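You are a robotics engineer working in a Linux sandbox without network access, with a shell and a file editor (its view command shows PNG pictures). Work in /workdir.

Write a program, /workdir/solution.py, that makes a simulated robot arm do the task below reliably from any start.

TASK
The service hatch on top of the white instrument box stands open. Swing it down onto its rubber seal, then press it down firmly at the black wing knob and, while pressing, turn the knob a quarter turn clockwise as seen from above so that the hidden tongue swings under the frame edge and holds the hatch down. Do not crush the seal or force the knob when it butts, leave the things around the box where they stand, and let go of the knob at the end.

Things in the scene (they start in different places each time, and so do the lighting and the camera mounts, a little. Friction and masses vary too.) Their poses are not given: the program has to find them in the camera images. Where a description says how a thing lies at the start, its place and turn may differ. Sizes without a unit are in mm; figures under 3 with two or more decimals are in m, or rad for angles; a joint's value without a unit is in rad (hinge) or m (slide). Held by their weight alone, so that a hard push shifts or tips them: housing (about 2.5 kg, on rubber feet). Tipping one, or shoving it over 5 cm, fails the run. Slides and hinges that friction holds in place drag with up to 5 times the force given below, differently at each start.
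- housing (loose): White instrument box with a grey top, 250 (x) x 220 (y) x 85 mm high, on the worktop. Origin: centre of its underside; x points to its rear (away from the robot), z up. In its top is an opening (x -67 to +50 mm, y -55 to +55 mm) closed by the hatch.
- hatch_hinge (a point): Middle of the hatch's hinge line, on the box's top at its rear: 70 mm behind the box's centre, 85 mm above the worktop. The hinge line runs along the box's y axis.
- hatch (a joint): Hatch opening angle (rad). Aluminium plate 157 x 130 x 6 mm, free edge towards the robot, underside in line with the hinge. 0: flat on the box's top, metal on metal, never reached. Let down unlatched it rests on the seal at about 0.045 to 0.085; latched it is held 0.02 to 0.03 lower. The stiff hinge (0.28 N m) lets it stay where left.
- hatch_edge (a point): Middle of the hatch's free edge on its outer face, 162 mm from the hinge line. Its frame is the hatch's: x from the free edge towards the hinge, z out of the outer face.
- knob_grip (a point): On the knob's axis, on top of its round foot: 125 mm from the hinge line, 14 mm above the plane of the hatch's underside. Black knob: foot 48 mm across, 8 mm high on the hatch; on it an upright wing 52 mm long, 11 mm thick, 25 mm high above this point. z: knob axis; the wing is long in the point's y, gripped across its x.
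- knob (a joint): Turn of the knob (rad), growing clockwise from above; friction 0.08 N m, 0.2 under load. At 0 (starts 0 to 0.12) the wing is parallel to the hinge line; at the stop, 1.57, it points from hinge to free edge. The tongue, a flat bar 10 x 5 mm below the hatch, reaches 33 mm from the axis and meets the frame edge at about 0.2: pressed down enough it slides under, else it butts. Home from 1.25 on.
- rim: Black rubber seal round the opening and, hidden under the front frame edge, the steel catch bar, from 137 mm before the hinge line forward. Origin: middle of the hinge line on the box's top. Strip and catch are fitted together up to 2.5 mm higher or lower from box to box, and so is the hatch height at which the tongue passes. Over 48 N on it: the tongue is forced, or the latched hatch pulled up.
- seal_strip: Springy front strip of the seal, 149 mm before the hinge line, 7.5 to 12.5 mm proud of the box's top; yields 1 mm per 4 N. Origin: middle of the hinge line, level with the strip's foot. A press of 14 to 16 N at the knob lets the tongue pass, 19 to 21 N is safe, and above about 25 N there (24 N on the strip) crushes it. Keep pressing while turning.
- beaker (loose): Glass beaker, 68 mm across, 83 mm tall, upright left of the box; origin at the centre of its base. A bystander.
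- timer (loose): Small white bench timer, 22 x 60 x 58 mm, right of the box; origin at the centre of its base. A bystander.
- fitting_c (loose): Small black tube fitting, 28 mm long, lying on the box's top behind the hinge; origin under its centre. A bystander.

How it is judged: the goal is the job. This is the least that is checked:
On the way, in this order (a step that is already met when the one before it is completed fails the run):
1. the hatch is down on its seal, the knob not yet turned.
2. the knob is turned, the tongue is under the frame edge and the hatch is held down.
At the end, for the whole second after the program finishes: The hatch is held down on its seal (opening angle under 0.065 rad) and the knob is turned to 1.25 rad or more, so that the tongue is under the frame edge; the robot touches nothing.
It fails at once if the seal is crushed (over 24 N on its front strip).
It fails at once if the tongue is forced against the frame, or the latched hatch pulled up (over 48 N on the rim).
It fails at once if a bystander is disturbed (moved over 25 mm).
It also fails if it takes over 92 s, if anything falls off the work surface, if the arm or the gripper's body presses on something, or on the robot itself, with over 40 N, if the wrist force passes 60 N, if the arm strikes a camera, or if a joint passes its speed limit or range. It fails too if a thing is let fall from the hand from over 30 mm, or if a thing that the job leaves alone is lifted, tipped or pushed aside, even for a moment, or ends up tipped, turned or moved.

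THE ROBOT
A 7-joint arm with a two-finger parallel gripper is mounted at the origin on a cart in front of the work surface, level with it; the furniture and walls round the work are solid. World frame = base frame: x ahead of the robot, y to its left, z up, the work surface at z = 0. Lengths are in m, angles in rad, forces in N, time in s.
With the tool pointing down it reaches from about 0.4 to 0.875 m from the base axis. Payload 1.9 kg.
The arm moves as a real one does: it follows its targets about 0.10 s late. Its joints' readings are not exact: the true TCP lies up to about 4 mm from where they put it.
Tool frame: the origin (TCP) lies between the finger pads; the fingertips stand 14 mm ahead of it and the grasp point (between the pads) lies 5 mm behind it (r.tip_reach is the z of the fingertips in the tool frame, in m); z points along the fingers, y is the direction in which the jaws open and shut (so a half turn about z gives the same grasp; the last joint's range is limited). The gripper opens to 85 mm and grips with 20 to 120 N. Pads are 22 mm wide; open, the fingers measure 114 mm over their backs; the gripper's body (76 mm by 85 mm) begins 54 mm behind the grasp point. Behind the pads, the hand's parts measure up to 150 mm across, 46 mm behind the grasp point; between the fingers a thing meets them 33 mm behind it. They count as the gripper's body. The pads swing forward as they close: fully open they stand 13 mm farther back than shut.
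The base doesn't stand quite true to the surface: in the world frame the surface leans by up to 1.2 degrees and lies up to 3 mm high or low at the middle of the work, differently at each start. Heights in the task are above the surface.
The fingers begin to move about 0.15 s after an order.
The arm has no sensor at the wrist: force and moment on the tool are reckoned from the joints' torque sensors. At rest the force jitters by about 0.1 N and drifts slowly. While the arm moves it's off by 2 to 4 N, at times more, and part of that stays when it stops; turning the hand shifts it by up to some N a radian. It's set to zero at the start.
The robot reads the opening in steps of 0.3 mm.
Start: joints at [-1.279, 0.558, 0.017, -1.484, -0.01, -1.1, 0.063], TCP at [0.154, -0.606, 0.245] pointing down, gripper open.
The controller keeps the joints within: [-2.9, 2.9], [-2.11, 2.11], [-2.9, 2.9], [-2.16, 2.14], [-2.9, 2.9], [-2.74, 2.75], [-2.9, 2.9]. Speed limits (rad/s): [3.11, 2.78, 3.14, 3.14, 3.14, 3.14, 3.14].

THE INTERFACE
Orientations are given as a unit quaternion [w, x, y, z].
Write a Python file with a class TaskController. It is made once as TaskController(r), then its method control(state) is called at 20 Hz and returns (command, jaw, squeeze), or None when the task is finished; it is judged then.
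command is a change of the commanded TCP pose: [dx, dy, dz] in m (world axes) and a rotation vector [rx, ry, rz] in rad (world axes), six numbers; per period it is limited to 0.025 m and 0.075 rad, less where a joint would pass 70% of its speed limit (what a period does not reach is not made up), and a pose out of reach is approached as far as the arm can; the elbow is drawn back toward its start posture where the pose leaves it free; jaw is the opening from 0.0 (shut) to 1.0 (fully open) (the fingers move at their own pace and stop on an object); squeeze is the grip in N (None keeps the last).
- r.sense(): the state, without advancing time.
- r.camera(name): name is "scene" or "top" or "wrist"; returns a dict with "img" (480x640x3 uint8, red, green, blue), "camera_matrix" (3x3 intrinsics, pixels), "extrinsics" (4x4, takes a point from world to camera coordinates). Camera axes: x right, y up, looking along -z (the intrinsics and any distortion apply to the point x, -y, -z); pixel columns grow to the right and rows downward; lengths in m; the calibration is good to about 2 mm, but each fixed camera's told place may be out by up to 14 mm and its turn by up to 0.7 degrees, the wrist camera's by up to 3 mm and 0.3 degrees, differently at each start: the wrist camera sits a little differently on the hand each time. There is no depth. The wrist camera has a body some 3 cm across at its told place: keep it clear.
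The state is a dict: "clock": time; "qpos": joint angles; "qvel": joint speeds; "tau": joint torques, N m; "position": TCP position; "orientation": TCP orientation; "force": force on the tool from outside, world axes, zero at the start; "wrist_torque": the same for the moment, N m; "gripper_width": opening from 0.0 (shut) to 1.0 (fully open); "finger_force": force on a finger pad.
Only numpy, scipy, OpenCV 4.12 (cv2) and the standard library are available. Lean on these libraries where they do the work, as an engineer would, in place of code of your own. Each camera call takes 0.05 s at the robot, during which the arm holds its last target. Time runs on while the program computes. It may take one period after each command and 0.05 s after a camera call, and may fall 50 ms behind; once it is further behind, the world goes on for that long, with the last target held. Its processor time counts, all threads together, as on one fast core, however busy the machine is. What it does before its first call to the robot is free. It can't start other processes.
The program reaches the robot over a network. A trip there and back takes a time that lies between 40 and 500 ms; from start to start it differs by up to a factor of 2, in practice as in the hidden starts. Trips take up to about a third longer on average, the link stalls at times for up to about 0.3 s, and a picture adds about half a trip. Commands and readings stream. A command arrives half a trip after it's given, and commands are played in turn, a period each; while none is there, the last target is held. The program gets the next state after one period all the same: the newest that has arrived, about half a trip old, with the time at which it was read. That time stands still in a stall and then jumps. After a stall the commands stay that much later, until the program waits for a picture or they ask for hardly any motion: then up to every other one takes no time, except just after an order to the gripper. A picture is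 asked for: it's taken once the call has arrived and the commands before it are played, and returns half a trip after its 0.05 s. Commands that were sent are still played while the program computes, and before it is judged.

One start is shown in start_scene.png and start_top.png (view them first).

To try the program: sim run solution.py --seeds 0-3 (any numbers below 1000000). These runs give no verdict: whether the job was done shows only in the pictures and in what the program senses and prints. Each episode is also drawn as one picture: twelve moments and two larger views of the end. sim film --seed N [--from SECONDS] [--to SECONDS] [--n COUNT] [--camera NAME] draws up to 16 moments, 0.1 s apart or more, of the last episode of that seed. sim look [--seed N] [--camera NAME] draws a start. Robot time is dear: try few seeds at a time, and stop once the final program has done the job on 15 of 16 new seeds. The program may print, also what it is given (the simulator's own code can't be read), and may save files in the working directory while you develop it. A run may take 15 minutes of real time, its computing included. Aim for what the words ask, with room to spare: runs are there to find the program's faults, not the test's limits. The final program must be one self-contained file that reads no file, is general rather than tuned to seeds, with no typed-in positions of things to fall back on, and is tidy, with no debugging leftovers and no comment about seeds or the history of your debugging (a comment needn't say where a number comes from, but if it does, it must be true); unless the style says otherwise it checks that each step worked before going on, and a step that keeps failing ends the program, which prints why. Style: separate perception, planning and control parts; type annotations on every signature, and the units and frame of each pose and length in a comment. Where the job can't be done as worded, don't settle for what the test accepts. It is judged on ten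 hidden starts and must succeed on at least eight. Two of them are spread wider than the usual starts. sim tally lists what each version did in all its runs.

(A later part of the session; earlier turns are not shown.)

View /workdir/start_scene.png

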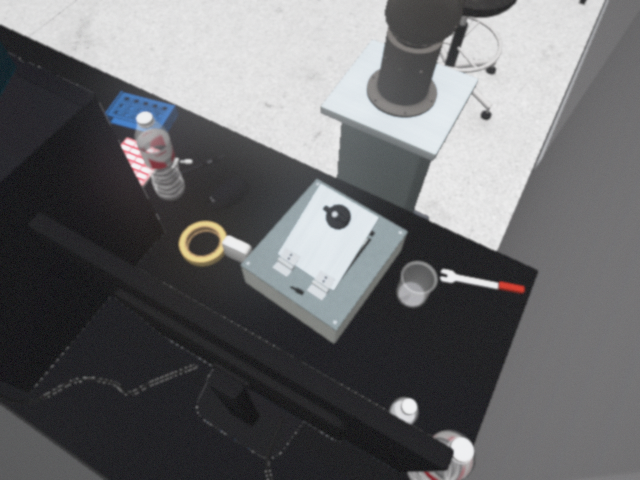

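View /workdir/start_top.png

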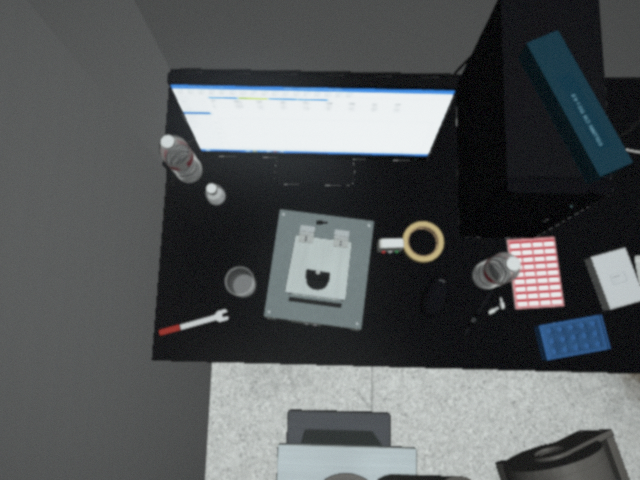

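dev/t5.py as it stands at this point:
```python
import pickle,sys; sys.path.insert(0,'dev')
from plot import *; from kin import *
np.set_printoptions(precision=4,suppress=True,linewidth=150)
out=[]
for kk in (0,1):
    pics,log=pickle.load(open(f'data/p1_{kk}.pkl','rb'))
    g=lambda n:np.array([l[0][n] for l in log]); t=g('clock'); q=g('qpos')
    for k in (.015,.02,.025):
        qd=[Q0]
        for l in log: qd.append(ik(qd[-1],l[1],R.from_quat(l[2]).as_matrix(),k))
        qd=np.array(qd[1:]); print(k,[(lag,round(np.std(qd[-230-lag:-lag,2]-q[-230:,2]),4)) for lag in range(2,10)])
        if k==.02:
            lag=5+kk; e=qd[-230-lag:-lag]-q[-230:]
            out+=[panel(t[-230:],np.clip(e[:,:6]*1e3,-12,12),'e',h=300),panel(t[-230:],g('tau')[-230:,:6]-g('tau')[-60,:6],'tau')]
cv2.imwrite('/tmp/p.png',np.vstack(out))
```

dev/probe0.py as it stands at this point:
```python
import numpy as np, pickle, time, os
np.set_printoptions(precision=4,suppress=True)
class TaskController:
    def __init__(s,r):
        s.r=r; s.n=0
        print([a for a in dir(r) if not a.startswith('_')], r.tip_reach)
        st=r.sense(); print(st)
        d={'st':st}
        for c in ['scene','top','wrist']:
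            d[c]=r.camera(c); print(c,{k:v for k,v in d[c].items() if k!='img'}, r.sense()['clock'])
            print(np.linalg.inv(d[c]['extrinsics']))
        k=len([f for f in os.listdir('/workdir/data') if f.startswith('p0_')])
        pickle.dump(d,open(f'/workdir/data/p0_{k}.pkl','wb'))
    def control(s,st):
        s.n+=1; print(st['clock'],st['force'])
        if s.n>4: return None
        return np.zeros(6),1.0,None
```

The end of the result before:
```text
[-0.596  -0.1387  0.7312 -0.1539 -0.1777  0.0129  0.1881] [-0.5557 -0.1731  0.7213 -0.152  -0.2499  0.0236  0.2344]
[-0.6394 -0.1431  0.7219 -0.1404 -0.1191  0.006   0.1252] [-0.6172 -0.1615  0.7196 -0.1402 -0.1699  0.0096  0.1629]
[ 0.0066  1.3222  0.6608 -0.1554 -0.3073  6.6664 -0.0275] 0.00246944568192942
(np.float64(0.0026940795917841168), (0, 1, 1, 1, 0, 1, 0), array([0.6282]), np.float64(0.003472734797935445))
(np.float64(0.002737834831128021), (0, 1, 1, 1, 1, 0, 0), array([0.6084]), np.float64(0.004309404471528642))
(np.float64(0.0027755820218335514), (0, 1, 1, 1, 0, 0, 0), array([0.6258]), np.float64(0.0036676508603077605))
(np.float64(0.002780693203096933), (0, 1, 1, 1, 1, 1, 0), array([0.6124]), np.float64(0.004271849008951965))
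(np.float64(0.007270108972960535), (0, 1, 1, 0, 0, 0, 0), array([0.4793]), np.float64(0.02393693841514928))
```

```bash
cd /workdir; sed -i 's/@(Q0-q) if/@((Q0-q)*np.array([0,1,1,1,1,1,0])) if/' dev/kin.py; sed -i 's/(.015,.02,.025)/(.028,.03,.032)/; s/k==.02:/k==.03:/' dev/t5.py; python3 dev/t5.py | sed 's/np.float64//g'
```

View /tmp/p.png

```text
0.028 [(2, (0.0074)), (3, (0.0063)), (4, (0.0053)), (5, (0.0044)), (6, (0.0038)), (7, (0.0036)), (8, (0.0038)), (9, (0.0045))]
0.03 [(2, (0.0085)), (3, (0.0073)), (4, (0.006)), (5, (0.0048)), (6, (0.0038)), (7, (0.0029)), (8, (0.0025)), (9, (0.0028))]
0.032 [(2, (0.0106)), (3, (0.0093)), (4, (0.0081)), (5, (0.007)), (6, (0.0059)), (7, (0.005)), (8, (0.0043)), (9, (0.004))]
0.028 [(2, (0.0037)), (3, (0.0031)), (4, (0.0027)), (5, (0.0026)), (6, (0.0027)), (7, (0.0031)), (8, (0.0036)), (9, (0.0042))]
0.03 [(2, (0.0038)), (3, (0.003)), (4, (0.0022)), (5, (0.0016)), (6, (0.0012)), (7, (0.0014)), (8, (0.002)), (9, (0.0028))]
0.032 [(2, (0.0052)), (3, (0.0044)), (4, (0.0037)), (5, (0.003)), (6, (0.0025)), (7, (0.0023)), (8, (0.0024)), (9, (0.0028))]
```

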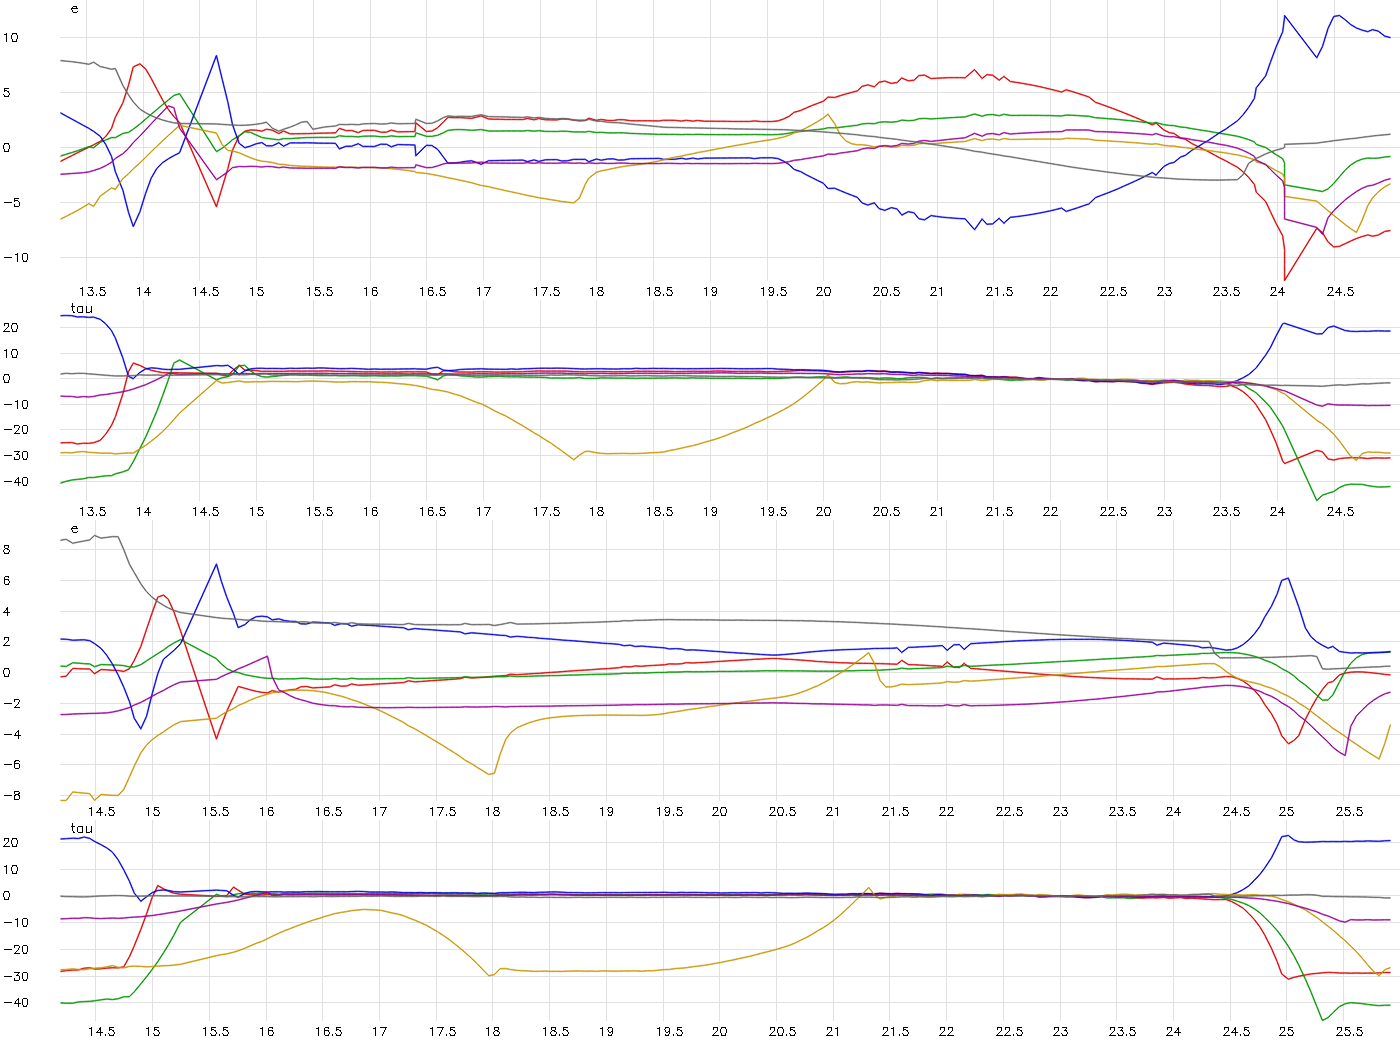

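```bash
cd /workdir; cat > dev/t7.py <<'E'
import pickle,numpy as np,cv2
from scipy.spatial.transform import Rotation as R
np.set_printoptions(precision=5,suppress=True,linewidth=150)
for k in (0,1):
    pics,log=pickle.load(open(f'data/p1_{k}.pkl','rb'))
    for n,c,s in pics:
        if n!='wrist': continue
        T=np.eye(4);T[:3,:3]=R.from_quat(s['orientation'],scalar_first=True).as_matrix();T[:3,3]=s['position']
        M=np.linalg.inv(c['extrinsics']@T); print(M[:3,3],R.from_matrix(M[:3,:3]).as_rotvec(),c['camera_matrix'][[0,0,1],[0,2,2]])
a=cv2.imread('/tmp/w0.png')[130:270,880:1020];b=cv2.imread('/tmp/w1.png')[100:240,860:1000]
im=cv2.resize(np.hstack([a,b]),None,fx=5,fy=5,interpolation=cv2.INTER_CUBIC)
cv2.imwrite('/tmp/p.png',(255*(im/255.)**.55).astype(np.uint8))
E
python3 dev/t7.py
```

View /tmp/p.png

```text
[ 0.06928  0.01469 -0.12918] [2.07585 2.07433 0.28398] [395.74115 319.01635 239.07188]
[ 0.06948  0.01501 -0.13014] [2.07519 2.0751  0.28102] [395.74115 319.01635 239.07188]
[ 0.06915  0.01448 -0.12821] [2.07458 2.07478 0.28551] [395.74115 319.01635 239.07188]
[ 0.06924  0.01476 -0.13018] [2.0749  2.07436 0.28123] [395.74115 319.01635 239.07188]
[ 0.06912  0.01461 -0.12915] [2.07588 2.0741  0.28538] [395.74115 319.01635 239.07188]
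[ 0.06926  0.01497 -0.12993] [2.07446 2.07439 0.2825 ] [395.74115 319.01635 239.07188]
[ 0.06924  0.0145  -0.12894] [2.07564 2.07442 0.28396] [395.74115 319.01635 239.07188]
[ 0.06912  0.01472 -0.1294 ] [2.07468 2.07592 0.2832 ] [395.74115 319.01635 239.07188]
```

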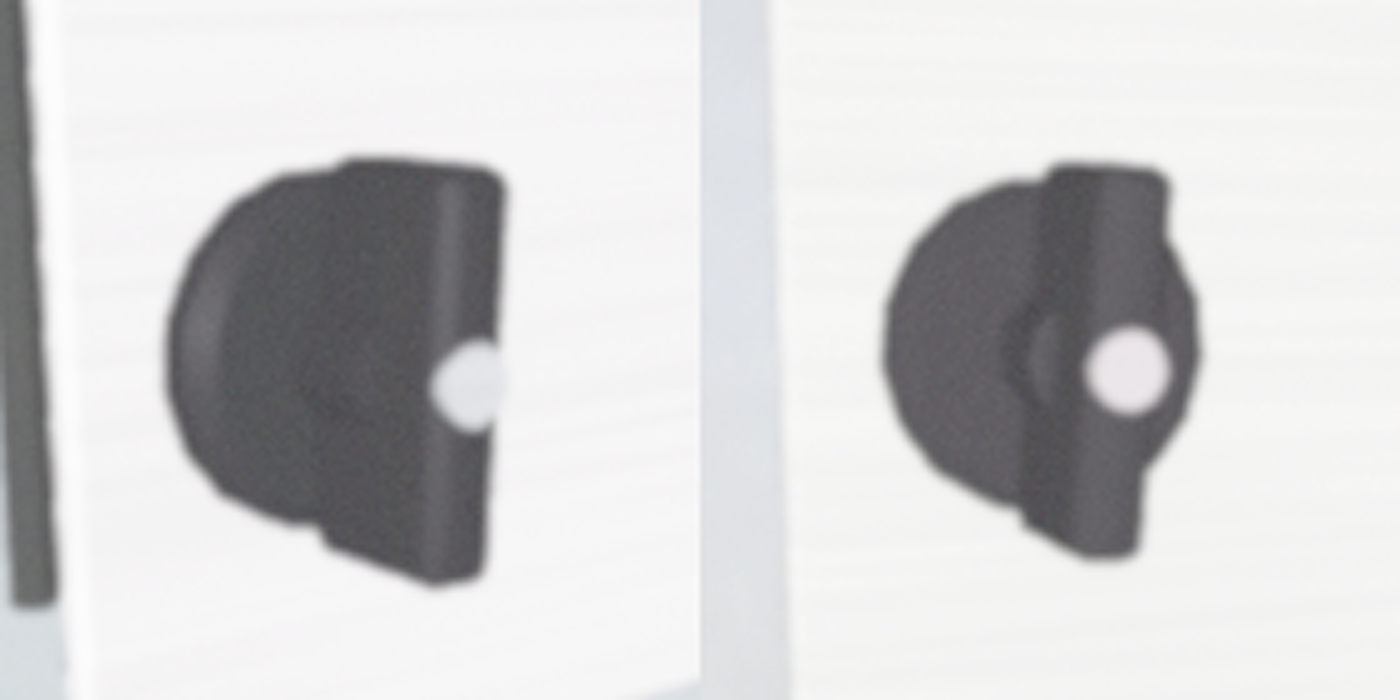

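```bash
cd /workdir; cat > dev/part_head.py <<'E'
"""Close the instrument box's service hatch and latch it with the wing knob.

Perception  fits a model of box, hatch and knob to the outlines in the pictures.
Planning    turns that estimate into hand poses and the press curve into a seal depth.
Control     streams the poses to the arm, watches the forces and checks every step.

Units are m, rad, N and s.  A pose is a 4x4 matrix that takes points from its own frame to
the world (robot base) frame, unless its comment names another frame.  Frames:
  box    origin in the middle of the hinge line, x to the box's rear, z up
  hatch  the box frame swung about its y axis by the opening angle
  knob   origin on the knob's axis on top of its foot, z along the axis, wing along y
  tool   origin at the TCP, z along the fingers, jaws along y
"""
from __future__ import annotations

from dataclasses import dataclass, replace
from typing import Any, Callable, Generator, Optional, Sequence

import cv2
import numpy as np
from scipy.optimize import least_squares
from scipy.spatial.transform import Rotation

Array = np.ndarray
Record = dict[str, Any]  # a robot state or a camera picture, as the interface gives it


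class StepFailed(Exception):
    """A step did not work; the message says why."""


# --------------------------------------------------------------------------------------
# Geometry of the box, from the task description
# --------------------------------------------------------------------------------------
BOX_SIZE = (0.250, 0.220, 0.085)  # m, along box x, y, z
HINGE_BEHIND_CENTRE = 0.070       # m, along box x
PLATE_X = (-0.162, -0.005)        # m, hatch frame
PLATE_HALF_WIDTH = 0.065          # m, along hatch y
PLATE_THICKNESS = 0.006           # m
KNOB_ARM = 0.125                  # m, hinge line to knob axis
FOOT_RADIUS = 0.024               # m
FOOT_HEIGHT = 0.008               # m
WING_SIZE = (0.011, 0.052, 0.025)  # m, along knob x, y, z


def pose(xyz: Sequence[float] = (0, 0, 0), rotvec: Sequence[float] = (0, 0, 0)) -> Array:
    """Pose from a position (m) and a rotation vector (rad), both in the parent frame."""
    matrix = np.eye(4)
    matrix[:3, :3] = cv2.Rodrigues(np.asarray(rotvec, float))[0]
    matrix[:3, 3] = xyz
    return matrix


def rotation_between(start: Array, goal: Array) -> Array:
    """Rotation vector (rad, world axes) that turns pose `start` into pose `goal`."""
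    return Rotation.from_matrix(goal[:3, :3] @ start[:3, :3].T).as_rotvec()


def transform(frame: Array, points: Array) -> Array:
    """Points (m) given in `frame`, expressed in its parent frame."""
    return points @ frame[:3, :3].T + frame[:3, 3]


def hatch_pose(box: Array, opening: float) -> Array:
    """World pose of the hatch at an opening angle (rad)."""
    return box @ pose(rotvec=(0, opening, 0))


def knob_pose(box: Array, opening: float, turn: float) -> Array:
    """World pose of the knob at an opening angle and a clockwise turn (rad)."""
    on_hatch = pose((-KNOB_ARM, 0, PLATE_THICKNESS + FOOT_HEIGHT), (0, 0, -turn))
    return hatch_pose(box, opening) @ on_hatch


E
cat > dev/part_perc.py <<'E'
# --------------------------------------------------------------------------------------
# Perception
# --------------------------------------------------------------------------------------
@dataclass(frozen=True)
class Estimate:
    """What the pictures say about the box."""
    box: Array      # world pose of the box frame
    opening: float  # rad, hatch
    turn: float     # rad, knob, clockwise from above
    mount: Array    # correction to the wrist camera's told pose, camera axes: 3 m, 3 rad


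def cuboid(xs: Sequence[float], ys: Sequence[float], zs: Sequence[float]) -> Array:
    """Corners (m) of an axis-aligned block."""
    return np.array([(x, y, z) for x in xs for y in ys for z in zs])


def plus_minus(length: float) -> tuple[float, float]:
    """Ends (m) of a centred span."""
    return -length / 2, length / 2


# Corners (m) of the convex parts, each in its own frame: box, hatch, knob, knob.
TOP, PLATE, FOOT, WING = range(4)
PARTS = (
    cuboid(np.subtract(plus_minus(BOX_SIZE[0]), HINGE_BEHIND_CENTRE), plus_minus(BOX_SIZE[1]), [0.0]),
    cuboid(PLATE_X, plus_minus(2 * PLATE_HALF_WIDTH), (0.0, PLATE_THICKNESS)),
    np.array([(FOOT_RADIUS * np.cos(a), FOOT_RADIUS * np.sin(a), z)
              for a in np.linspace(0, 2 * np.pi, 36, endpoint=False) for z in (-FOOT_HEIGHT, 0.0)]),
    cuboid(plus_minus(WING_SIZE[0]), plus_minus(WING_SIZE[1]), (0.0, WING_SIZE[2])),
)
HIDDEN_BY = ((PLATE, FOOT, WING), (FOOT, WING), (WING,), (FOOT,))
PART_WEIGHT = np.array([1.0, 1.0, 1.0, 0.4])  # the real wing has rounded edges
HINGE_LEAVES_X = -0.030  # m, hatch frame: behind this the hinges cover the plate's outline
# Pixels (column, row) of the wrist picture that the open hand covers, with a margin.
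HAND_OUTLINE = np.array([(0, 335), (55, 330), (115, 280), (190, 280), (190, 395), (375, 395),
                         (375, 280), (450, 280), (500, 335), (640, 350), (640, 480), (0, 480)])


def projection(picture: Record, mount: Array = np.zeros(6)) -> Array:
    """3x4 matrix from world points (m) to pixels."""
    to_camera = np.diag([1.0, -1.0, -1.0, 1.0]) @ pose(mount[:3], mount[3:]) @ picture["extrinsics"]
    return picture["camera_matrix"] @ to_camera[:3]


def project(matrix: Array, points: Array) -> Array:
    """Pixels of points (m) under a 3x4 projection."""
    image = points @ matrix[:, :3].T + matrix[:, 3]
    return image[:, :2] / image[:, 2:]


def part_projections(picture: Record, estimate: Estimate) -> list[Array]:
    """For each part, the 3x4 matrix from its own frame to pixels."""
    camera = projection(picture, estimate.mount)
    knob = camera @ knob_pose(estimate.box, estimate.opening, estimate.turn)
    return [camera @ estimate.box, camera @ hatch_pose(estimate.box, estimate.opening), knob, knob]


def part_masks(picture: Record, estimate: Estimate) -> list[Array]:
    """For each part, the pixels inside its outline."""
    masks = []
    for corners, matrix in zip(PARTS, part_projections(picture, estimate)):
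        hull = cv2.convexHull(np.round(project(matrix, corners) * 16).astype(np.int32))
        masks.append(cv2.fillConvexPoly(np.zeros(picture["img"].shape[:2], np.uint8), hull, 1, shift=4))
    return masks


def find_box(picture: Record, centre: Array, reach: float, yaws: Array) -> Array:
    """Rough world pose of the box: the best bright rectangle on the dark worktop.

    The search covers `reach` (m) round `centre` (world x, y in m) and the given yaws (rad).
    """
    cell, border = 0.004, 50  # m per cell of the plan view; half-size of the template in cells
    cells = 2 * (round(reach / cell) + border) + 1
    corner = np.asarray(centre[:2]) - cell * (cells // 2)
    plan_to_world = np.array([[cell, 0, corner[0]], [0, cell, corner[1]], [0, 0, BOX_SIZE[2]], [0, 0, 1]])
    grey = cv2.cvtColor(picture["img"], cv2.COLOR_RGB2GRAY)
    plan = cv2.warpPerspective(grey, projection(picture) @ plan_to_world, (cells, cells),
                               flags=cv2.WARP_INVERSE_MAP | cv2.INTER_LINEAR)
    worktop = np.percentile(plan[plan > 0], 15)
    bright = np.clip((plan - worktop - 15) / 35, 0, 1).astype(np.float32)
    x, y = np.meshgrid(*[cell * np.arange(-border, border + 1)] * 2)
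    candidates = []
    for yaw in yaws:
        outside = np.maximum(np.abs(x * np.cos(yaw) + y * np.sin(yaw)) - BOX_SIZE[0] / 2,
                             np.abs(y * np.cos(yaw) - x * np.sin(yaw)) - BOX_SIZE[1] / 2)
        inner, outer = (outside < 0) & (outside > -0.03), (outside > 0) & (outside < 0.02)
        template = (inner / inner.sum() - outer / outer.sum()).astype(np.float32)
        _, score, _, place = cv2.minMaxLoc(cv2.matchTemplate(bright, template, cv2.TM_CCORR))
        candidates.append((score, yaw, place))
    score, yaw, place = max(candidates)
    if score < 0.45:
        raise StepFailed(f"no box in the picture (best match {score:.2f})")
    middle = corner + cell * (np.array(place) + border)
    return pose((*middle, BOX_SIZE[2]), (0, 0, yaw)) @ pose((HINGE_BEHIND_CENTRE, 0, 0))


def match_knob(picture: Record, candidates: Sequence[Estimate]) -> Estimate:
    """The candidate whose knob lies best on a dark patch with a bright surround."""
    grey = cv2.cvtColor(picture["img"], cv2.COLOR_RGB2GRAY)

    def contrast(estimate: Estimate) -> float:
        masks = part_masks(picture, estimate)
        knob = masks[FOOT] | masks[WING]
        surround = cv2.dilate(knob, np.ones((15, 15), np.uint8)) - knob
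        return cv2.mean(grey, surround)[0] - cv2.mean(grey, knob)[0]

    return max(candidates, key=contrast)


@dataclass(frozen=True)
class Edges:
    """Outline points of the model, paired with the edges found in one picture."""
    part: Array    # index into PARTS
    point: Array   # m, in the part's own frame
    normal: Array  # outward unit normal in the picture
    pixel: Array   # where the edge was found
    expected: int  # number of visible outline points that were searched


def visible_outline(picture: Record, estimate: Estimate, margin: int) -> tuple[Array, Array, Array, Array]:
    """Part, point (m, part frame), pixel and normal of outline samples `margin` pixels clear of cover."""
    masks = part_masks(picture, estimate)
    height, width = masks[0].shape
    blocked = cv2.fillPoly(np.zeros_like(masks[0]), [HAND_OUTLINE], 1)
    cv2.rectangle(blocked, (0, 0), (width - 1, height - 1), 1, 2 * margin)
    samples = []
    for part, matrix in enumerate(part_projections(picture, estimate)):
        corners = project(matrix, PARTS[part])
        hull = cv2.convexHull(corners.astype(np.float32), returnPoints=False).ravel()
        points, normals = [], []
        for a, b in zip(hull, np.roll(hull, -1)):
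            side = corners[b] - corners[a]
            length = np.linalg.norm(side)
            count = round(length / (4 if part >= FOOT else 8))
            shares = (np.arange(count)[:, None] + 0.5) / max(count, 1)
            points += list(PARTS[part][a] + shares * (PARTS[part][b] - PARTS[part][a]))
            normals += [np.array([side[1], -side[0]]) / length] * count
        points, normals = np.reshape(points, (-1, 3)), np.reshape(normals, (-1, 2))
        pixels = project(matrix, points)
        cover = np.max([masks[other] for other in HIDDEN_BY[part]], axis=0)
        cover = cv2.dilate(cover, np.ones((7, 7), np.uint8)) | blocked
        columns, rows = np.clip(np.round(pixels), 0, (width - 1, height - 1)).astype(int).T
        keep = cover[rows, columns] == 0
        if part == PLATE:
            keep &= points[:, 0] < HINGE_LEAVES_X
        samples.append((np.full(keep.sum(), part), points[keep], pixels[keep], normals[keep]))
    return tuple(np.concatenate(column) for column in zip(*samples))


def find_edges(picture: Record, estimate: Estimate, reach: int) -> Edges:
    """The strongest edge within `reach` pixels across each visible outline point."""
    part, point, pixel, normal = visible_outline(picture, estimate, reach + 2)
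    if len(part) < 30:
        raise StepFailed("the box is out of the wrist camera's view")
    steps = np.arange(-reach - 2, reach + 3)
    rays = (pixel[:, None] + steps[None, :, None] * normal[:, None]).astype(np.float32)
    smooth = cv2.GaussianBlur(picture["img"].astype(np.float32), (0, 0), 0.8)
    profile = cv2.remap(smooth, rays, None, cv2.INTER_LINEAR)
    slope = (profile[:, 2:] - profile[:, :-2]) / 2
    brighter_outside = slope.mean(axis=2)
    strength = np.select([part[:, None] == TOP, part[:, None] == PLATE],
                         [-brighter_outside, np.linalg.norm(slope, axis=2) / np.sqrt(3)], brighter_outside)
    peak = 1 + np.argmax(strength[:, 1:-1], axis=1)
    before, top, after = (strength[np.arange(len(peak)), peak + shift] for shift in (-1, 0, 1))
    found = (top > np.where(part == PLATE, 2.5, 8.0)) & (top >= before) & (top >= after)
    offset = steps[peak + 1] + 0.5 * (before - after) / np.minimum(before - 2 * top + after, -1e-6)
    edge = pixel + offset[:, None] * normal
    return Edges(part[found], point[found], normal[found], edge[found], len(part))


def edge_errors(picture: Record, edges: Edges, estimate: Estimate) -> Array:
    """Distances (pixels) from the model's outline to the edges found."""
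    matrices = np.array(part_projections(picture, estimate))[edges.part]
    image = np.einsum("nij,nj->ni", matrices[:, :, :3], edges.point) + matrices[:, :, 3]
    return np.sum((image[:, :2] / image[:, 2:] - edges.pixel) * edges.normal, axis=1)


def fit_model(pictures: Sequence[Record], guess: Estimate, reaches: Sequence[int] = (12, 6, 3)) -> Estimate:
    """Refine box pose, hatch, knob and camera mount on wrist pictures of one unchanged scene.

    Pictures taken with the hand turned differently tell the mount's error from the box's place.
    """
    # Expected size (m or rad) of each correction: box shift and turn, opening, knob, mount.
    spread = np.array([0.01] * 3 + [0.01, 0.01, 0.05] + [0.2, 0.2] + [0.001] * 3 + [0.002] * 3)

    def corrected(scaled: Array) -> Estimate:
        change = scaled * spread
        return Estimate(guess.box @ pose(change[:3], change[3:6]), guess.opening + change[6],
                        guess.turn + change[7], guess.mount + change[8:])

    def residuals(scaled: Array, matches: list[Edges]) -> Array:
        estimate = corrected(scaled)
        errors = [edge_errors(picture, edges, estimate) * PART_WEIGHT[edges.part]
                  for picture, edges in zip(pictures, matches)]
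        return np.concatenate(errors + [0.3 * scaled])

    solution = np.zeros(len(spread))
    for reach in reaches:
        matches = [find_edges(picture, corrected(solution), reach) for picture in pictures]
        solution = least_squares(residuals, solution, args=(matches,), loss="soft_l1",
                                 f_scale=reach / 8, max_nfev=12, ftol=1e-4).x
    estimate = corrected(solution)
    for picture, edges in zip(pictures, matches):
        close = np.abs(edge_errors(picture, edges, estimate)) < 1.5
        if close.sum() < 0.5 * edges.expected or np.sum(close & (edges.part >= FOOT)) < 15:
            raise StepFailed(f"the model fits only {close.sum()} of {edges.expected} outline points")
    return estimate


def survey(picture: Record, rough_box: Array) -> Estimate:
    """First estimate, from a wrist picture of the whole box and its rough world pose."""
    centre = transform(rough_box, np.array([-HINGE_BEHIND_CENTRE, 0, 0]))
    yaw = np.arctan2(rough_box[1, 0], rough_box[0, 0])
    box = find_box(picture, centre, 0.06, yaw + np.radians(np.arange(-6, 6.1, 1.5)))
    guesses = [Estimate(box, opening, 0.06, np.zeros(6)) for opening in np.arange(0.05, 1.45, 0.025)]
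    return fit_model([picture], match_knob(picture, guesses))


E
cat > dev/vis.py <<'E'
import numpy as np,cv2
from scipy.spatial.transform import Rotation as R
def show(S,c,e,crop=None):
    im=cv2.resize(c['img'][...,::-1],None,fx=2,fy=2,interpolation=cv2.INTER_CUBIC)
    ed=S.find_edges(c,e,3); er=S.edge_errors(c,ed,e)
    for p,n,r in zip(ed.pixel,ed.normal,er):
        q=(p+n*r)*2+.5; cv2.circle(im,(int(q[0]*16),int(q[1]*16)),24,(0,200,0) if abs(r)<1 else (0,0,255),-1,cv2.LINE_AA,4)
    cv2.polylines(im,[S.HAND_OUTLINE*2],True,(255,0,0))
    print('   ',len(er),ed.expected,[(int((ed.part==k).sum()),round(float(np.median(er[ed.part==k])),2),round(float(np.median(abs(er[ed.part==k]))),2)) for k in range(4) if (ed.part==k).any()])
    return im
def desc(e): return f'box {np.round(e.box[:3,3]*1e3,1)} rpy {np.round(R.from_matrix(e.box[:3,:3]).as_euler("xyz"),4)} open {e.opening:.4f} turn {e.turn:.3f} mount {np.round(e.mount*1e3,1)}'
E
cat > dev/t8.py <<'E'
import pickle,sys,time; sys.path.insert(0,'dev')
import perc as S; from vis import *
ims=[]
for k in (0,1):
    pics,log=pickle.load(open(f'data/p1_{k}.pkl','rb'))
    t=time.time();b=S.find_box(pics[0][1],np.array([.6,0]),.4,np.radians(np.arange(-60,61,3)));print(b[:3,3],time.time()-t)
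    W=[c for n,c,s in pics if n=='wrist']
    for c in W[:3]:
        t=time.time();e=S.survey(c,b);print(desc(e),time.time()-t); im=show(S,c,e)
    t=time.time();e=S.fit_model(W[:3],e);print('all',desc(e),time.time()-t)
    I=[show(S,c,e) for c in W[:3]]; ims.append(np.hstack([I[1][:700,200:1100],I[2][:700,200:1100]]))
cv2.imwrite('/tmp/p.png',np.vstack(ims))
E
cat dev/part_head.py dev/part_perc.py > dev/perc.py; OMP_NUM_THREADS=1 python3 dev/t8.py
```

View /tmp/p.png

```text
[ 0.65457396 -0.04563119  0.085     ] 0.06495237350463867
box [647.4 -49.5  88.9] rpy [ 0.0139  0.0304 -0.3044] open 0.6082 turn 0.066 mount [ 0.  -0.   0.   0.3  0.4  0.1] 0.1175236701965332
    204 207 [(117, -0.14, 0.2), (51, 0.56, 0.56), (16, 1.66, 1.66), (20, 0.54, 0.54)]
box [648.6 -49.7  87.8] rpy [ 0.015   0.0418 -0.3023] open 0.6031 turn -0.006 mount [ 0.  -0.   0.   0.4  0.4  0.1] 0.11551833152770996
    235 242 [(123, -0.16, 0.25), (63, 0.41, 0.46), (25, 0.21, 0.21), (24, 1.32, 1.32)]
box [646.7 -48.7  87.4] rpy [ 0.0137  0.0388 -0.3044] open 0.5991 turn -0.018 mount [-0.   0.   0.  -0.4  0.4  0.1] 0.1032562255859375
    197 200 [(112, -0.07, 0.18), (54, 0.18, 0.18), (20, 0.36, 0.36), (11, 0.71, 0.71)]
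all box [647.7 -48.2  87.8] rpy [ 0.0135  0.0334 -0.3039] open 0.6111 turn -0.056 mount [ 2.6 -1.4  0.1  0.5  4.9  1.8] 0.13697481155395508
    198 207 [(117, -0.17, 0.27), (52, 0.76, 0.99), (16, 0.07, 0.09), (13, 0.86, 0.86)]
    228 240 [(122, -0.32, 0.38), (62, 0.48, 0.54), (25, 0.31, 0.31), (19, 0.87, 0.87)]
    199 203 [(113, 0.04, 0.22), (54, 0.48, 0.48), (20, 0.47, 0.47), (12, 1.19, 1.21)]
[0.56657396 0.01363119 0.085     ] 0.05059647560119629
box [567.4  23.4  84.4] rpy [0.0029 0.0143 0.2931] open 0.3840 turn -0.036 mount [ 0.  -0.  -0.   0.1  0.4  0.1] 0.12414383888244629
    206 207 [(119, -0.12, 0.34), (53, 0.91, 0.91), (24, 0.78, 0.78), (10, 0.99, 1.07)]
box [567.9  23.5  84.1] rpy [0.0045 0.0126 0.2941] open 0.3894 turn 0.039 mount [ 0.  -0.  -0.   0.2  0.3  0.1] 0.11456179618835449
    230 232 [(127, -0.12, 0.3), (62, 0.38, 0.41), (27, 0.28, 0.28), (14, 1.56, 1.56)]
box [567.8  22.8  84.7] rpy [-0.0012  0.0028  0.2916] open 0.3823 turn 0.295 mount [ 0.   0.  -0.  -0.1 -0.1 -0. ] 0.1092982292175293
    192 199 [(109, -0.02, 0.17), (54, 0.24, 0.29), (25, 0.75, 0.77), (4, 0.5, 0.9)]
all box [567.2  22.9  84.8] rpy [-0.0017  0.0068  0.2923] open 0.3897 turn 0.037 mount [ 1.7 -1.3 -0.5  4.5  3.1  1.5] 0.15522360801696777
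    206 206 [(119, -0.15, 0.3), (53, 0.91, 0.91), (24, 0.78, 0.78), (10, 1.13, 1.13)]
    230 232 [(127, -0.2, 0.31), (62, 0.8, 0.8), (26, 0.77, 0.77), (15, 1.46, 1.46)]
    192 197 [(109, 0.01, 0.19), (54, 0.31, 0.34), (24, 0.86, 0.86), (5, 0.65, 1.08)]
```

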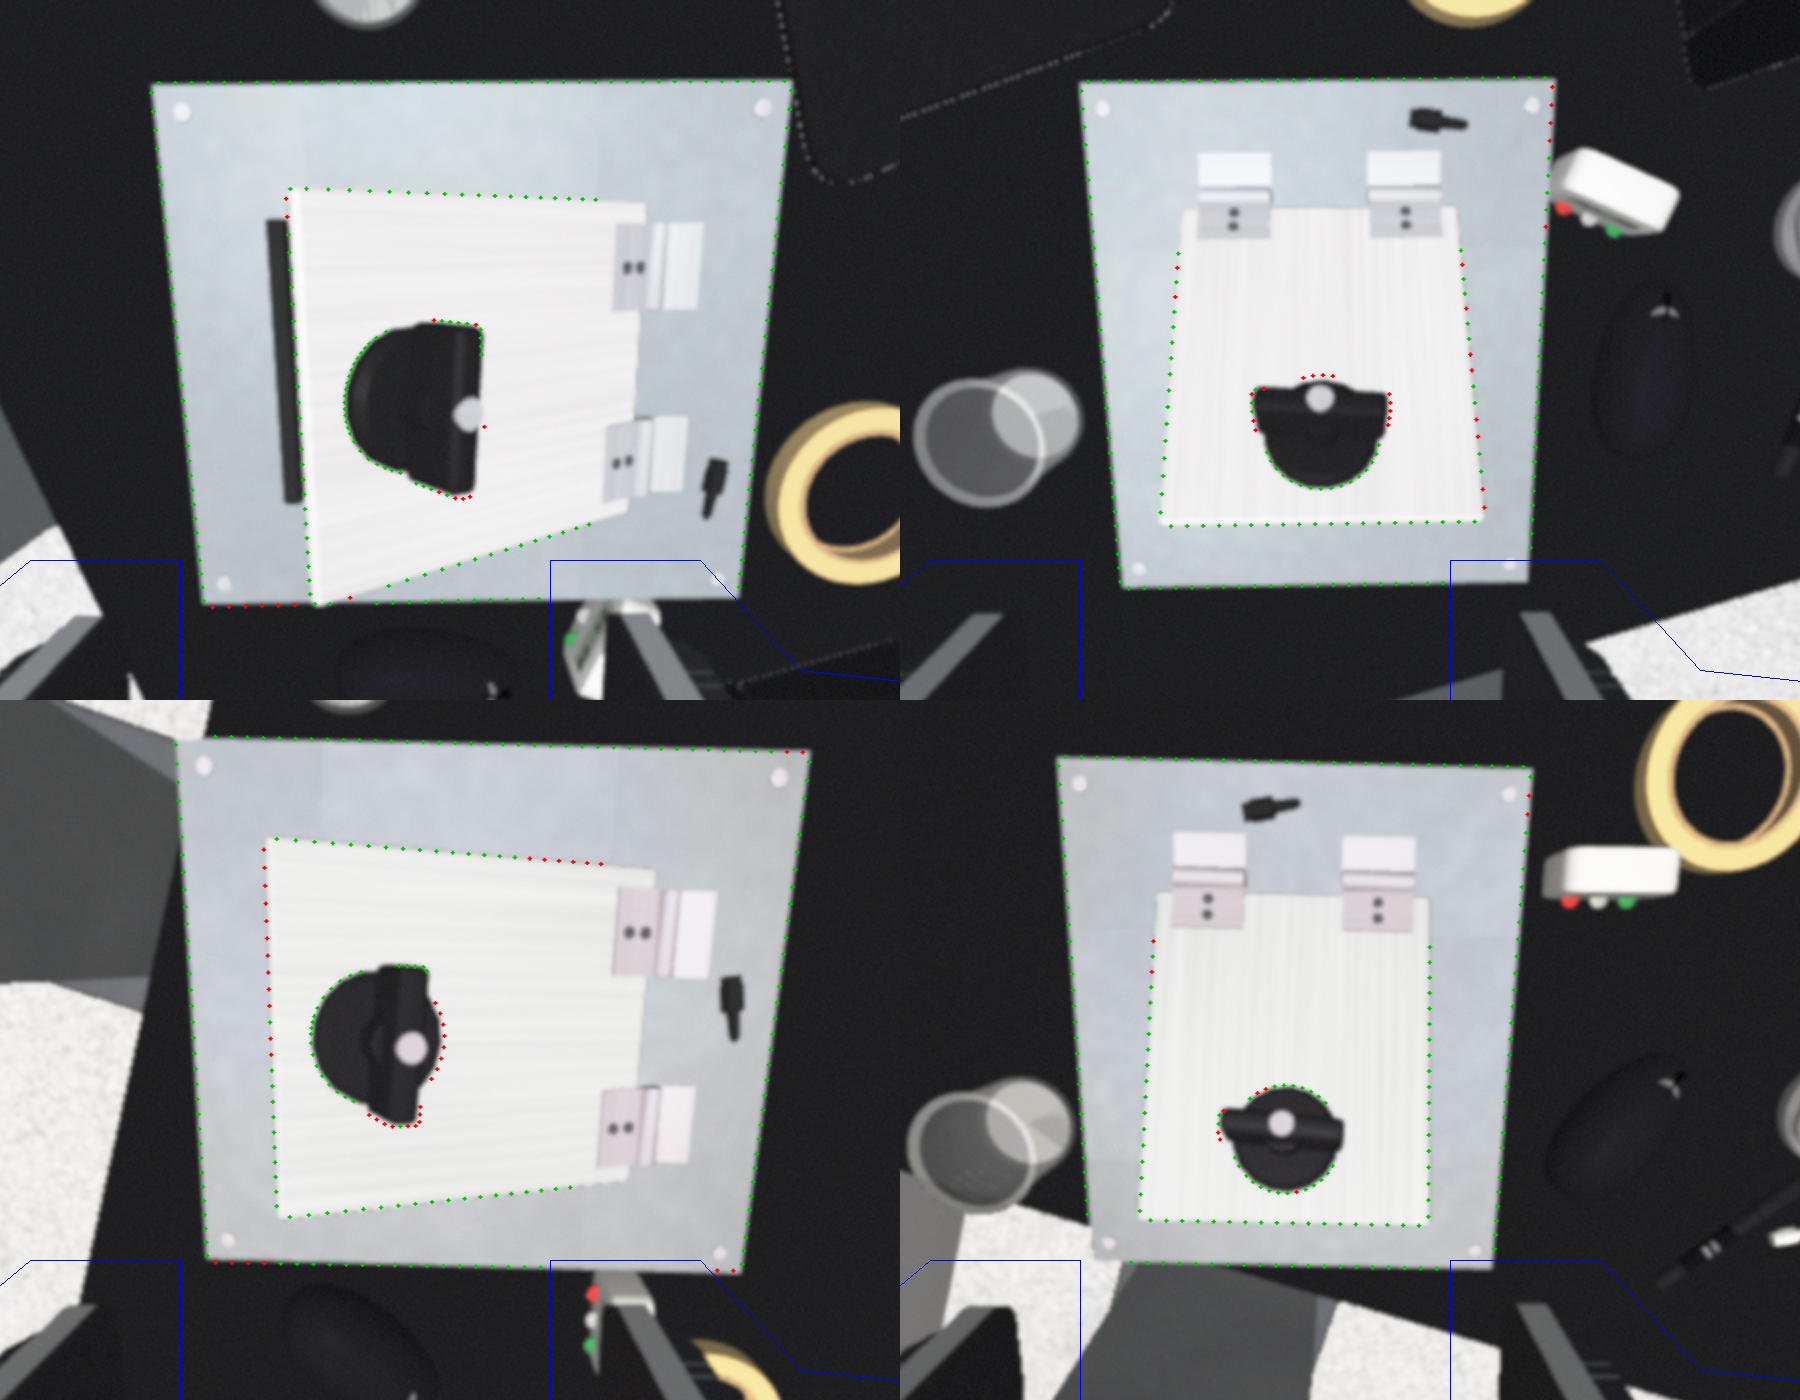

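```bash
cd /workdir; cat > dev/t9.py <<'E'
import pickle,sys,time,copy; sys.path.insert(0,'dev')
import perc as S; from vis import *
from scipy.optimize import least_squares
np.set_printoptions(precision=4,suppress=True,linewidth=170)
for k in (0,1):
  pics,log=pickle.load(open(f'data/p1_{k}.pkl','rb'))
  b=S.find_box(pics[0][1],np.array([.6,0]),.4,np.radians(np.arange(-60,61,3)))
  W0=[c for n,c,s in pics if n=='wrist'][:3]
  e0=S.survey(W0[0],b)
  for g in (1,1.6,2.2):
    W=[dict(c,img=255*(c['img']/255.)**g) for c in W0]
    e=S.fit_model(W,e0); print(g,desc(e))
    M=[S.find_edges(c,e,3) for c in W]
    er=np.concatenate([S.edge_errors(c,m,e) for c,m in zip(W,M)]); pt=np.concatenate([m.part for m in M])
    print('  ',[(round(float(np.median(er[pt==j])),2),round(float(np.median(abs(er[pt==j]))),2)) for j in range(4)])
    def res(x,free):
        y=np.zeros(8); y[free]=x[14:]
        ee=S.Estimate(e.box@S.pose(x[:3],x[3:6]),e.opening+x[6],e.turn+x[7],e.mount+x[8:14]); o=[]
        for c,m in zip(W,M):
            K=c['camera_matrix']; u=(m.pixel-K[:2,2])/K[0,0]; u=u*(1+y[0]*(u**2).sum(1,keepdims=True)+y[1])
            P=m.point.copy(); P[m.part==0,2]+=y[2]; P[m.part==0,0]+=y[4]
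            o.append((S.edge_errors(c,S.Edges(m.part,P,m.normal,u*K[0,0]+K[:2,2],0),ee)+y[3]*(m.part==0))[m.part<2])
        return np.concatenate(o+[.3*ee.mount/np.array([.001]*3+[.002]*3)])
    for free in ([],[0],[1],[2],[3],[4],[0,1,3]):
        r=least_squares(res,np.zeros(14+len(free)),args=(free,),loss='soft_l1',f_scale=.3,x_scale=.01); print('     ',free,r.x[14:],round(r.cost,1),R.from_matrix((e.box@S.pose(r.x[:3],r.x[3:6]))[:3,:3]).as_euler('xyz'),(e.mount+r.x[8:14])*1e3)
E
OMP_NUM_THREADS=1 python3 dev/t9.py
```

```text
1 box [647.7 -48.2  87.7] rpy [ 0.0134  0.0343 -0.3039] open 0.6087 turn -0.030 mount [ 2.6 -1.5  0.1  0.7  4.8  1.9]
   [(-0.15, 0.3), (0.57, 0.7), (0.3, 0.3), (1.08, 1.08)]
      [] [] 52.4 [ 0.0148  0.0277 -0.3035] [ 2.7372 -0.9805  0.0991 -0.2988  5.383   1.2998]
      [0] [-0.0298] 47.7 [ 0.0111  0.0293 -0.304 ] [ 2.175  -0.9653  0.0848 -2.3646  4.2385  0.8609]
      [1] [-0.0236] 44.5 [ 0.016   0.0181 -0.3062] [ 2.6869 -0.941  -0.0207 -5.2741  5.1789  2.9395]
      [2] [0.0052] 23.9 [ 0.011   0.0074 -0.306 ] [ 2.8044 -1.9924 -0.0878  2.2523  5.6307  2.2841]
      [3] [1.6089] 25.9 [ 0.0113  0.0079 -0.3061] [ 2.4317 -1.2864 -0.0306 -0.4018  4.7639  2.1649]
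      [4] [-0.0042] 35.6 [ 0.0107  0.0112 -0.3059] [ 3.4582 -1.986  -0.1398  2.3117  6.9911  2.7957]
      [0, 1, 3] [-0.0014  0.0143  2.0316] 23.4 [ 0.0103  0.0075 -0.305 ] [ 2.5965 -0.9711  0.0711  1.5638  5.3259  1.2214]
1.6 box [647.5 -48.2  87.1] rpy [ 0.0125  0.0292 -0.3045] open 0.6136 turn 0.045 mount [ 2.7 -1.5  0.1  0.6  5.3  2.2]
   [(-0.15, 0.25), (0.55, 0.63), (0.09, 0.18), (1.33, 1.33)]
      [] [] 43.3 [ 0.0139  0.0233 -0.3041] [ 2.9144 -1.004   0.0642 -0.3978  5.8179  1.5517]
      [0] [-0.0288] 38.4 [ 0.0104  0.0244 -0.3044] [ 2.4203 -0.9777  0.0619 -2.4263  4.8279  1.0054]
      [1] [-0.0183] 38.2 [ 0.0146  0.0167 -0.3064] [ 2.8381 -1.0999 -0.063  -3.9786  5.4955  3.0011]
      [2] [0.0045] 19.6 [ 0.0105  0.006  -0.3064] [ 2.9771 -1.9781 -0.1027  1.9763  5.9672  2.557 ]
      [3] [1.309] 23.9 [ 0.0109  0.0081 -0.3062] [ 2.6255 -1.4107 -0.0676 -0.1433  5.1467  2.3432]
      [4] [-0.0036] 29.3 [ 0.0104  0.0094 -0.3067] [ 3.4768 -1.9654 -0.1571  2.0222  6.9249  3.3163]
      [0, 1, 3] [-0.0027  0.0142  1.7096] 21.2 [ 0.0098  0.0077 -0.305 ] [ 2.7673 -1.0751  0.0334  1.6766  5.6823  1.2939]
2.2 box [647.3 -48.2  86.8] rpy [ 0.0118  0.0253 -0.3053] open 0.6191 turn 0.051 mount [ 2.7 -1.6 -0.   0.7  5.1  2.4]
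   [(-0.11, 0.22), (0.57, 0.61), (-0.11, 0.14), (1.08, 1.08)]
      [] [] 34.9 [ 0.0131  0.021  -0.3049] [ 2.8778 -1.2357 -0.0787  0.072   5.6072  1.8279]
      [0] [-0.029] 29.6 [ 0.0097  0.0217 -0.305 ] [ 2.3897 -1.1386 -0.0614 -2.159   4.6132  1.1243]
      [1] [-0.0128] 32.5 [ 0.0133  0.0171 -0.3067] [ 2.8256 -1.3853 -0.1872 -2.2528  5.3287  3.0854]
      [2] [0.0041] 15.0 [ 0.0101  0.0054 -0.307 ] [ 2.951  -2.0881 -0.2169  2.1009  5.7269  3.0135]
      [3] [1.1191] 20.2 [ 0.0104  0.0084 -0.3066] [ 2.6644 -1.5945 -0.1916  0.2826  5.0831  2.6212]
      [4] [-0.0032] 23.8 [ 0.01    0.0092 -0.3078] [ 3.2944 -2.1155 -0.2687  2.2314  6.2647  4.0942]
      [0, 1, 3] [-0.0043  0.0155  1.53  ] 16.7 [ 0.0093  0.008  -0.3051] [ 2.8421 -1.1508 -0.0614  2.0197  5.7701  1.3059]
1 box [567.2  22.9  84.9] rpy [-0.0014  0.0069  0.2921] open 0.3893 turn 0.196 mount [ 1.6 -1.4 -0.6  4.9  3.   1.7]
   [(-0.13, 0.26), (0.66, 0.68), (0.8, 0.8), (0.66, 1.04)]
      [] [] 43.9 [-0.0019  0.0086  0.293 ] [ 2.1933 -1.9149 -0.5222  5.9518  4.2659  1.2439]
      [0] [-0.025] 39.3 [-0.0046  0.0075  0.2932] [ 1.6214 -1.4001 -0.3067  2.7299  3.1117  0.9567]
      [1] [-0.0155] 41.6 [0.001  0.0028 0.2921] [ 2.2724 -1.5767 -0.6374  2.0176  4.4641  1.5202]
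      [2] [0.0063] 15.5 [-0.0024 -0.0186  0.2915] [ 1.5574 -1.6392 -0.5784  5.7129  3.2808  0.9219]
      [3] [1.7826] 16.9 [-0.0008 -0.0164  0.291 ] [ 1.502  -1.4917 -0.6008  4.2511  2.9631  1.2297]
      [4] [-0.0027] 27.8 [-0.0032 -0.0145  0.2923] [ 2.1721 -1.7008 -0.5676  5.8677  4.5987  0.7694]
      [0, 1, 3] [0.0008 0.0185 2.306 ] 12.6 [-0.0022 -0.0189  0.2915] [ 1.8307 -1.186  -0.3231  7.2742  3.8549  1.0734]
1.6 box [567.1  22.9  84.2] rpy [-0.0015  0.0042  0.2922] open 0.3962 turn 0.111 mount [ 1.9 -1.5 -0.6  4.9  3.7  1.7]
   [(-0.13, 0.25), (0.54, 0.54), (0.31, 0.31), (0.82, 0.82)]
      [] [] 36.6 [-0.0013  0.0041  0.2926] [ 2.0793 -1.7088 -0.5403  5.3483  4.0618  1.282 ]
      [0] [-0.0236] 32.1 [-0.0041  0.0033  0.2926] [ 1.5847 -1.2654 -0.3292  2.4265  3.0749  0.9925]
      [1] [-0.0105] 35.4 [0.0006 0.0004 0.2919] [ 2.1108 -1.5077 -0.6289  2.746   4.1473  1.4669]
      [2] [0.0054] 13.1 [-0.0019 -0.0188  0.2914] [ 1.4666 -1.4824 -0.5699  5.0784  3.0328  0.9714]
      [3] [1.468] 16.9 [-0.0004 -0.0157  0.291 ] [ 1.4256 -1.423  -0.5943  4.0321  2.7817  1.1854]
      [4] [-0.0023] 23.3 [-0.0024 -0.0151  0.292 ] [ 1.9669 -1.5326 -0.5782  5.2187  4.0841  0.876 ]
      [0, 1, 3] [-0.0003  0.018   1.9557] 12.5 [-0.002  -0.018   0.2916] [ 1.7292 -1.1145 -0.3031  6.8551  3.6117  1.01  ]
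2.2 box [566.9  22.8  83.8] rpy [-0.001  -0.0001  0.2917] open 0.4019 turn 0.078 mount [ 1.7 -1.3 -0.6  4.3  3.3  1.8]
   [(-0.09, 0.23), (0.54, 0.56), (0.14, 0.21), (0.39, 0.81)]
      [] [] 31.4 [-0.0009  0.0007  0.2924] [ 2.0732 -1.6059 -0.562   5.0143  4.085   1.3336]
      [0] [-0.0225] 27.1 [-0.0036 -0.0001  0.2923] [ 1.5865 -1.2305 -0.3525  2.3491  3.1091  1.0358]
      [1] [-0.006] 31.0 [ 0.0001 -0.0015  0.292 ] [ 2.0703 -1.4992 -0.6172  3.5253  4.0857  1.4322]
      [2] [0.0048] 12.3 [-0.0015 -0.0191  0.2914] [ 1.4439 -1.4762 -0.5789  4.891   2.9525  1.0219]
      [3] [1.2209] 17.2 [-0.0002 -0.0154  0.2911] [ 1.416  -1.4381 -0.5963  4.0358  2.7523  1.1797]
      [4] [-0.002] 21.0 [-0.0019 -0.0154  0.2919] [ 1.8725 -1.5174 -0.6043  5.0103  3.841   0.9654]
      [0, 1, 3] [-0.0011  0.0182  1.6949] 12.6 [-0.0019 -0.0175  0.2917] [ 1.7231 -1.14   -0.2962  6.8666  3.5986  0.9938]
```

```bash
cd /workdir; python3 - <<'E'
s=open('dev/part_perc.py').read()
s=s.replace('''    smooth = cv2.GaussianBlur(picture["img"].astype(np.float32), (0, 0), 0.8)''','''    smooth = cv2.GaussianBlur(cv2.LUT(picture["img"], LINEAR_LIGHT), (0, 0), 0.8)''')
s=s.replace('''# Pixels (column''','''# Undoes the camera's gamma, which shifts blurred edges towards their dark side.
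LINEAR_LIGHT = (255 * np.linspace(0, 1, 256) ** 2.2).astype(np.float32)
# Pixels (column''')
open('dev/part_perc.py','w').write(s)
E
cat > dev/probe2_tail.py <<'E'
import pickle,os
np.set_printoptions(precision=4,suppress=True,linewidth=160)
FLIP=pose(rotvec=(np.pi,0,0))
def tool(frame,xyz,yaw): return frame@pose(xyz,(0,0,yaw))@FLIP
class TaskController:
    def __init__(s,r):
        s.r=r; s.st=r.sense(); s.T=pose(s.st['position'],Rotation.from_quat(s.st['orientation'],scalar_first=True).as_rotvec())
        s.jaw=1.; s.sq=40.; s.log=[]; s.pics=[]; s.tag='go'; s.g=s.run(); s.est=[]
    def step(s,T):
        c=np.r_[T[:3,3]-s.T[:3,3],rotation_between(s.T,T)]; s.T=T
        s.log.append((s.st,T,s.tag)); yield c,s.jaw,s.sq
    def move(s,T,v=.25,w=.9):
        T0=s.T; rv=rotation_between(T0,T); d=T[:3,3]-T0[:3,3]
        n=int(max(np.linalg.norm(d)/v,np.linalg.norm(rv)/w,.3)*1.5*20)
        for i in range(1,n+1):
            t=i/n; t=t*t*(3-2*t); X=pose(rotvec=t*rv)@T0; X[:3,3]=T0[:3,3]+t*d; yield from s.step(X)
    def wait(s,t):
        for i in range(int(t*20)): yield from s.step(s.T)
    def pic(s,n='wrist'):
        c=s.r.camera(n); s.pics.append((n,c,s.r.sense())); return c
    def say(s,e):
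        s.est.append(e); print(s.st['clock'],e.box[:3,3],Rotation.from_matrix(e.box[:3,:3]).as_euler('xyz'),e.opening,e.turn,e.mount)
    def F(s,n=3): return np.mean([l[0]['force'][2] for l in s.log[-n:]])
    def run(s):
        b=find_box(s.pic('top'),np.array([.6,0]),.4,np.radians(np.arange(-60,61,3)))
        yield from s.move(tool(np.eye(4),(.33,-.36,.38),-.5),v=.35)
        yield from s.move(tool(b,(-.105,0,.265),0),v=.35); yield from s.wait(.6)
        e=survey(s.pic(),b); s.say(e); s.jaw=0
        def push(a):
            T=tool(e.box,(0,0,0),0); T[:3,3]=transform(hatch_pose(e.box,a),np.array([-.15,-.047,.006]))+e.box[:3,:3]@[.011,0,.014]; return T
        a0=e.opening+.12
        yield from s.move(pose((0,0,.04))@push(a0)); yield from s.move(push(a0),v=.1); s.tag='push'
        n=int((a0-.19)/.25*20)
        for a in np.linspace(a0,.19,n): yield from s.step(push(a))
        yield from s.wait(.5); s.tag='look'
        yield from s.move(pose((0,0,.05))@s.T,v=.1); s.jaw=1
        e=replace(e,opening=.19); K=e.box.copy(); K[:3,3]=knob_pose(e.box,.19,0)[:3,3]
        yield from s.move(tool(K,(0,0,.07),0),v=.1); yield from s.wait(.8); p1=s.pic()
        yield from s.move(tool(K,(0,0,.07),np.pi/2)); yield from s.wait(.8); p2=s.pic()
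        e=match_knob(p1,[replace(e,opening=a) for a in np.arange(.05,.3,.02)])
        e=fit_model([p1,p2],e); s.say(e)
        s.jaw=22/85
        def press(a,turn=.06):
            T=tool(knob_pose(e.box,.045,turn),(0,0,0),np.pi/2); T[:3,3]=knob_pose(e.box,a,0)[:3,3]-.014*T[:3,2]; return T
        a=e.opening+.03
        yield from s.move(press(a),v=.05); yield from s.wait(.5); s.tag='press'
        Fs=[]
        while a>-.03:
            a-=.002/.125/20; yield from s.step(press(a))
            if .125<a<.15: Fs.append(s.F(1))
            if a<.125 and s.F()>np.median(Fs)+6: break
        F0=np.median(Fs); print('F0',F0,a); s.tag='hold'; yield from s.wait(1.5); s.pic(); s.tag='press2'
        while s.F()<F0+14 and a>-.04:
            a-=.0006/.125/20; yield from s.step(press(a))
        s.tag='hold2'; yield from s.wait(1.5); s.pic(); s.tag='grip'; s.jaw=0; yield from s.wait(2); s.pic(); s.tag='turn'
        T0=np.mean([l[0]['wrist_torque'][2] for l in s.log[-5:]]); t=.06
        while t<1.5:
            t+=(.08 if t<.4 else .4)/20; yield from s.step(press(a,t))
            if s.st['wrist_torque'][2]-T0>.6 or s.F(2)>F0+24: print('stop',t); break
        s.tag='end'; yield from s.wait(.3); s.jaw=.4; yield from s.wait(.6)
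        yield from s.move(pose((0,0,.07))@s.T,v=.05); s.jaw=1; yield from s.wait(1); s.pic()
    def control(s,st):
        s.st=st
        if not hasattr(s,'k'): s.k=len([f for f in os.listdir('/workdir/data') if f.startswith('p2_')])
        try: c=next(s.g,None)
        except StepFailed as x: print(x); c=None
        if c is None or (s.tag in('press2','grip','turn','end') and len(s.log)%20==0): pickle.dump((s.pics,s.log,[vars(e) for e in s.est]),open(f'/workdir/data/p2_{s.k}.pkl','wb'))
        return c
E
cat dev/part_head.py dev/part_perc.py > dev/perc.py; cat dev/perc.py dev/probe2_tail.py > dev/probe2.py; sim run dev/probe2.py --seeds 0
```

```text
seed 0: ran (44.06 s, 0.18 s of it while the program computed)
  peaks (forces smoothed over 0.04 s; joint_speed as a share of its limit): {'wrist_N': 36.51, 'joint_speed': 0.26}
  printed:
    3.95 [ 0.6461 -0.0489  0.0866] [ 0.0131  0.0266 -0.3047] 0.6131062244409097 0.05477996818302329 [ 0.      0.      0.     -0.0004  0.0004  0.0001]
    14.2167 [ 0.6474 -0.0485  0.0884] [ 0.0112  0.0122 -0.3055] 0.1801738088127921 0.031979856264961214 [ 0.0012 -0.0019 -0.0003  0.0033  0.0007  0.0005]
    F0 3.1746329825278936 0.02537380881279292
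    stop 0.1760000000000001
seed 0 drawn, picture: /workdir/pics/film_4_0.png
1 run
```

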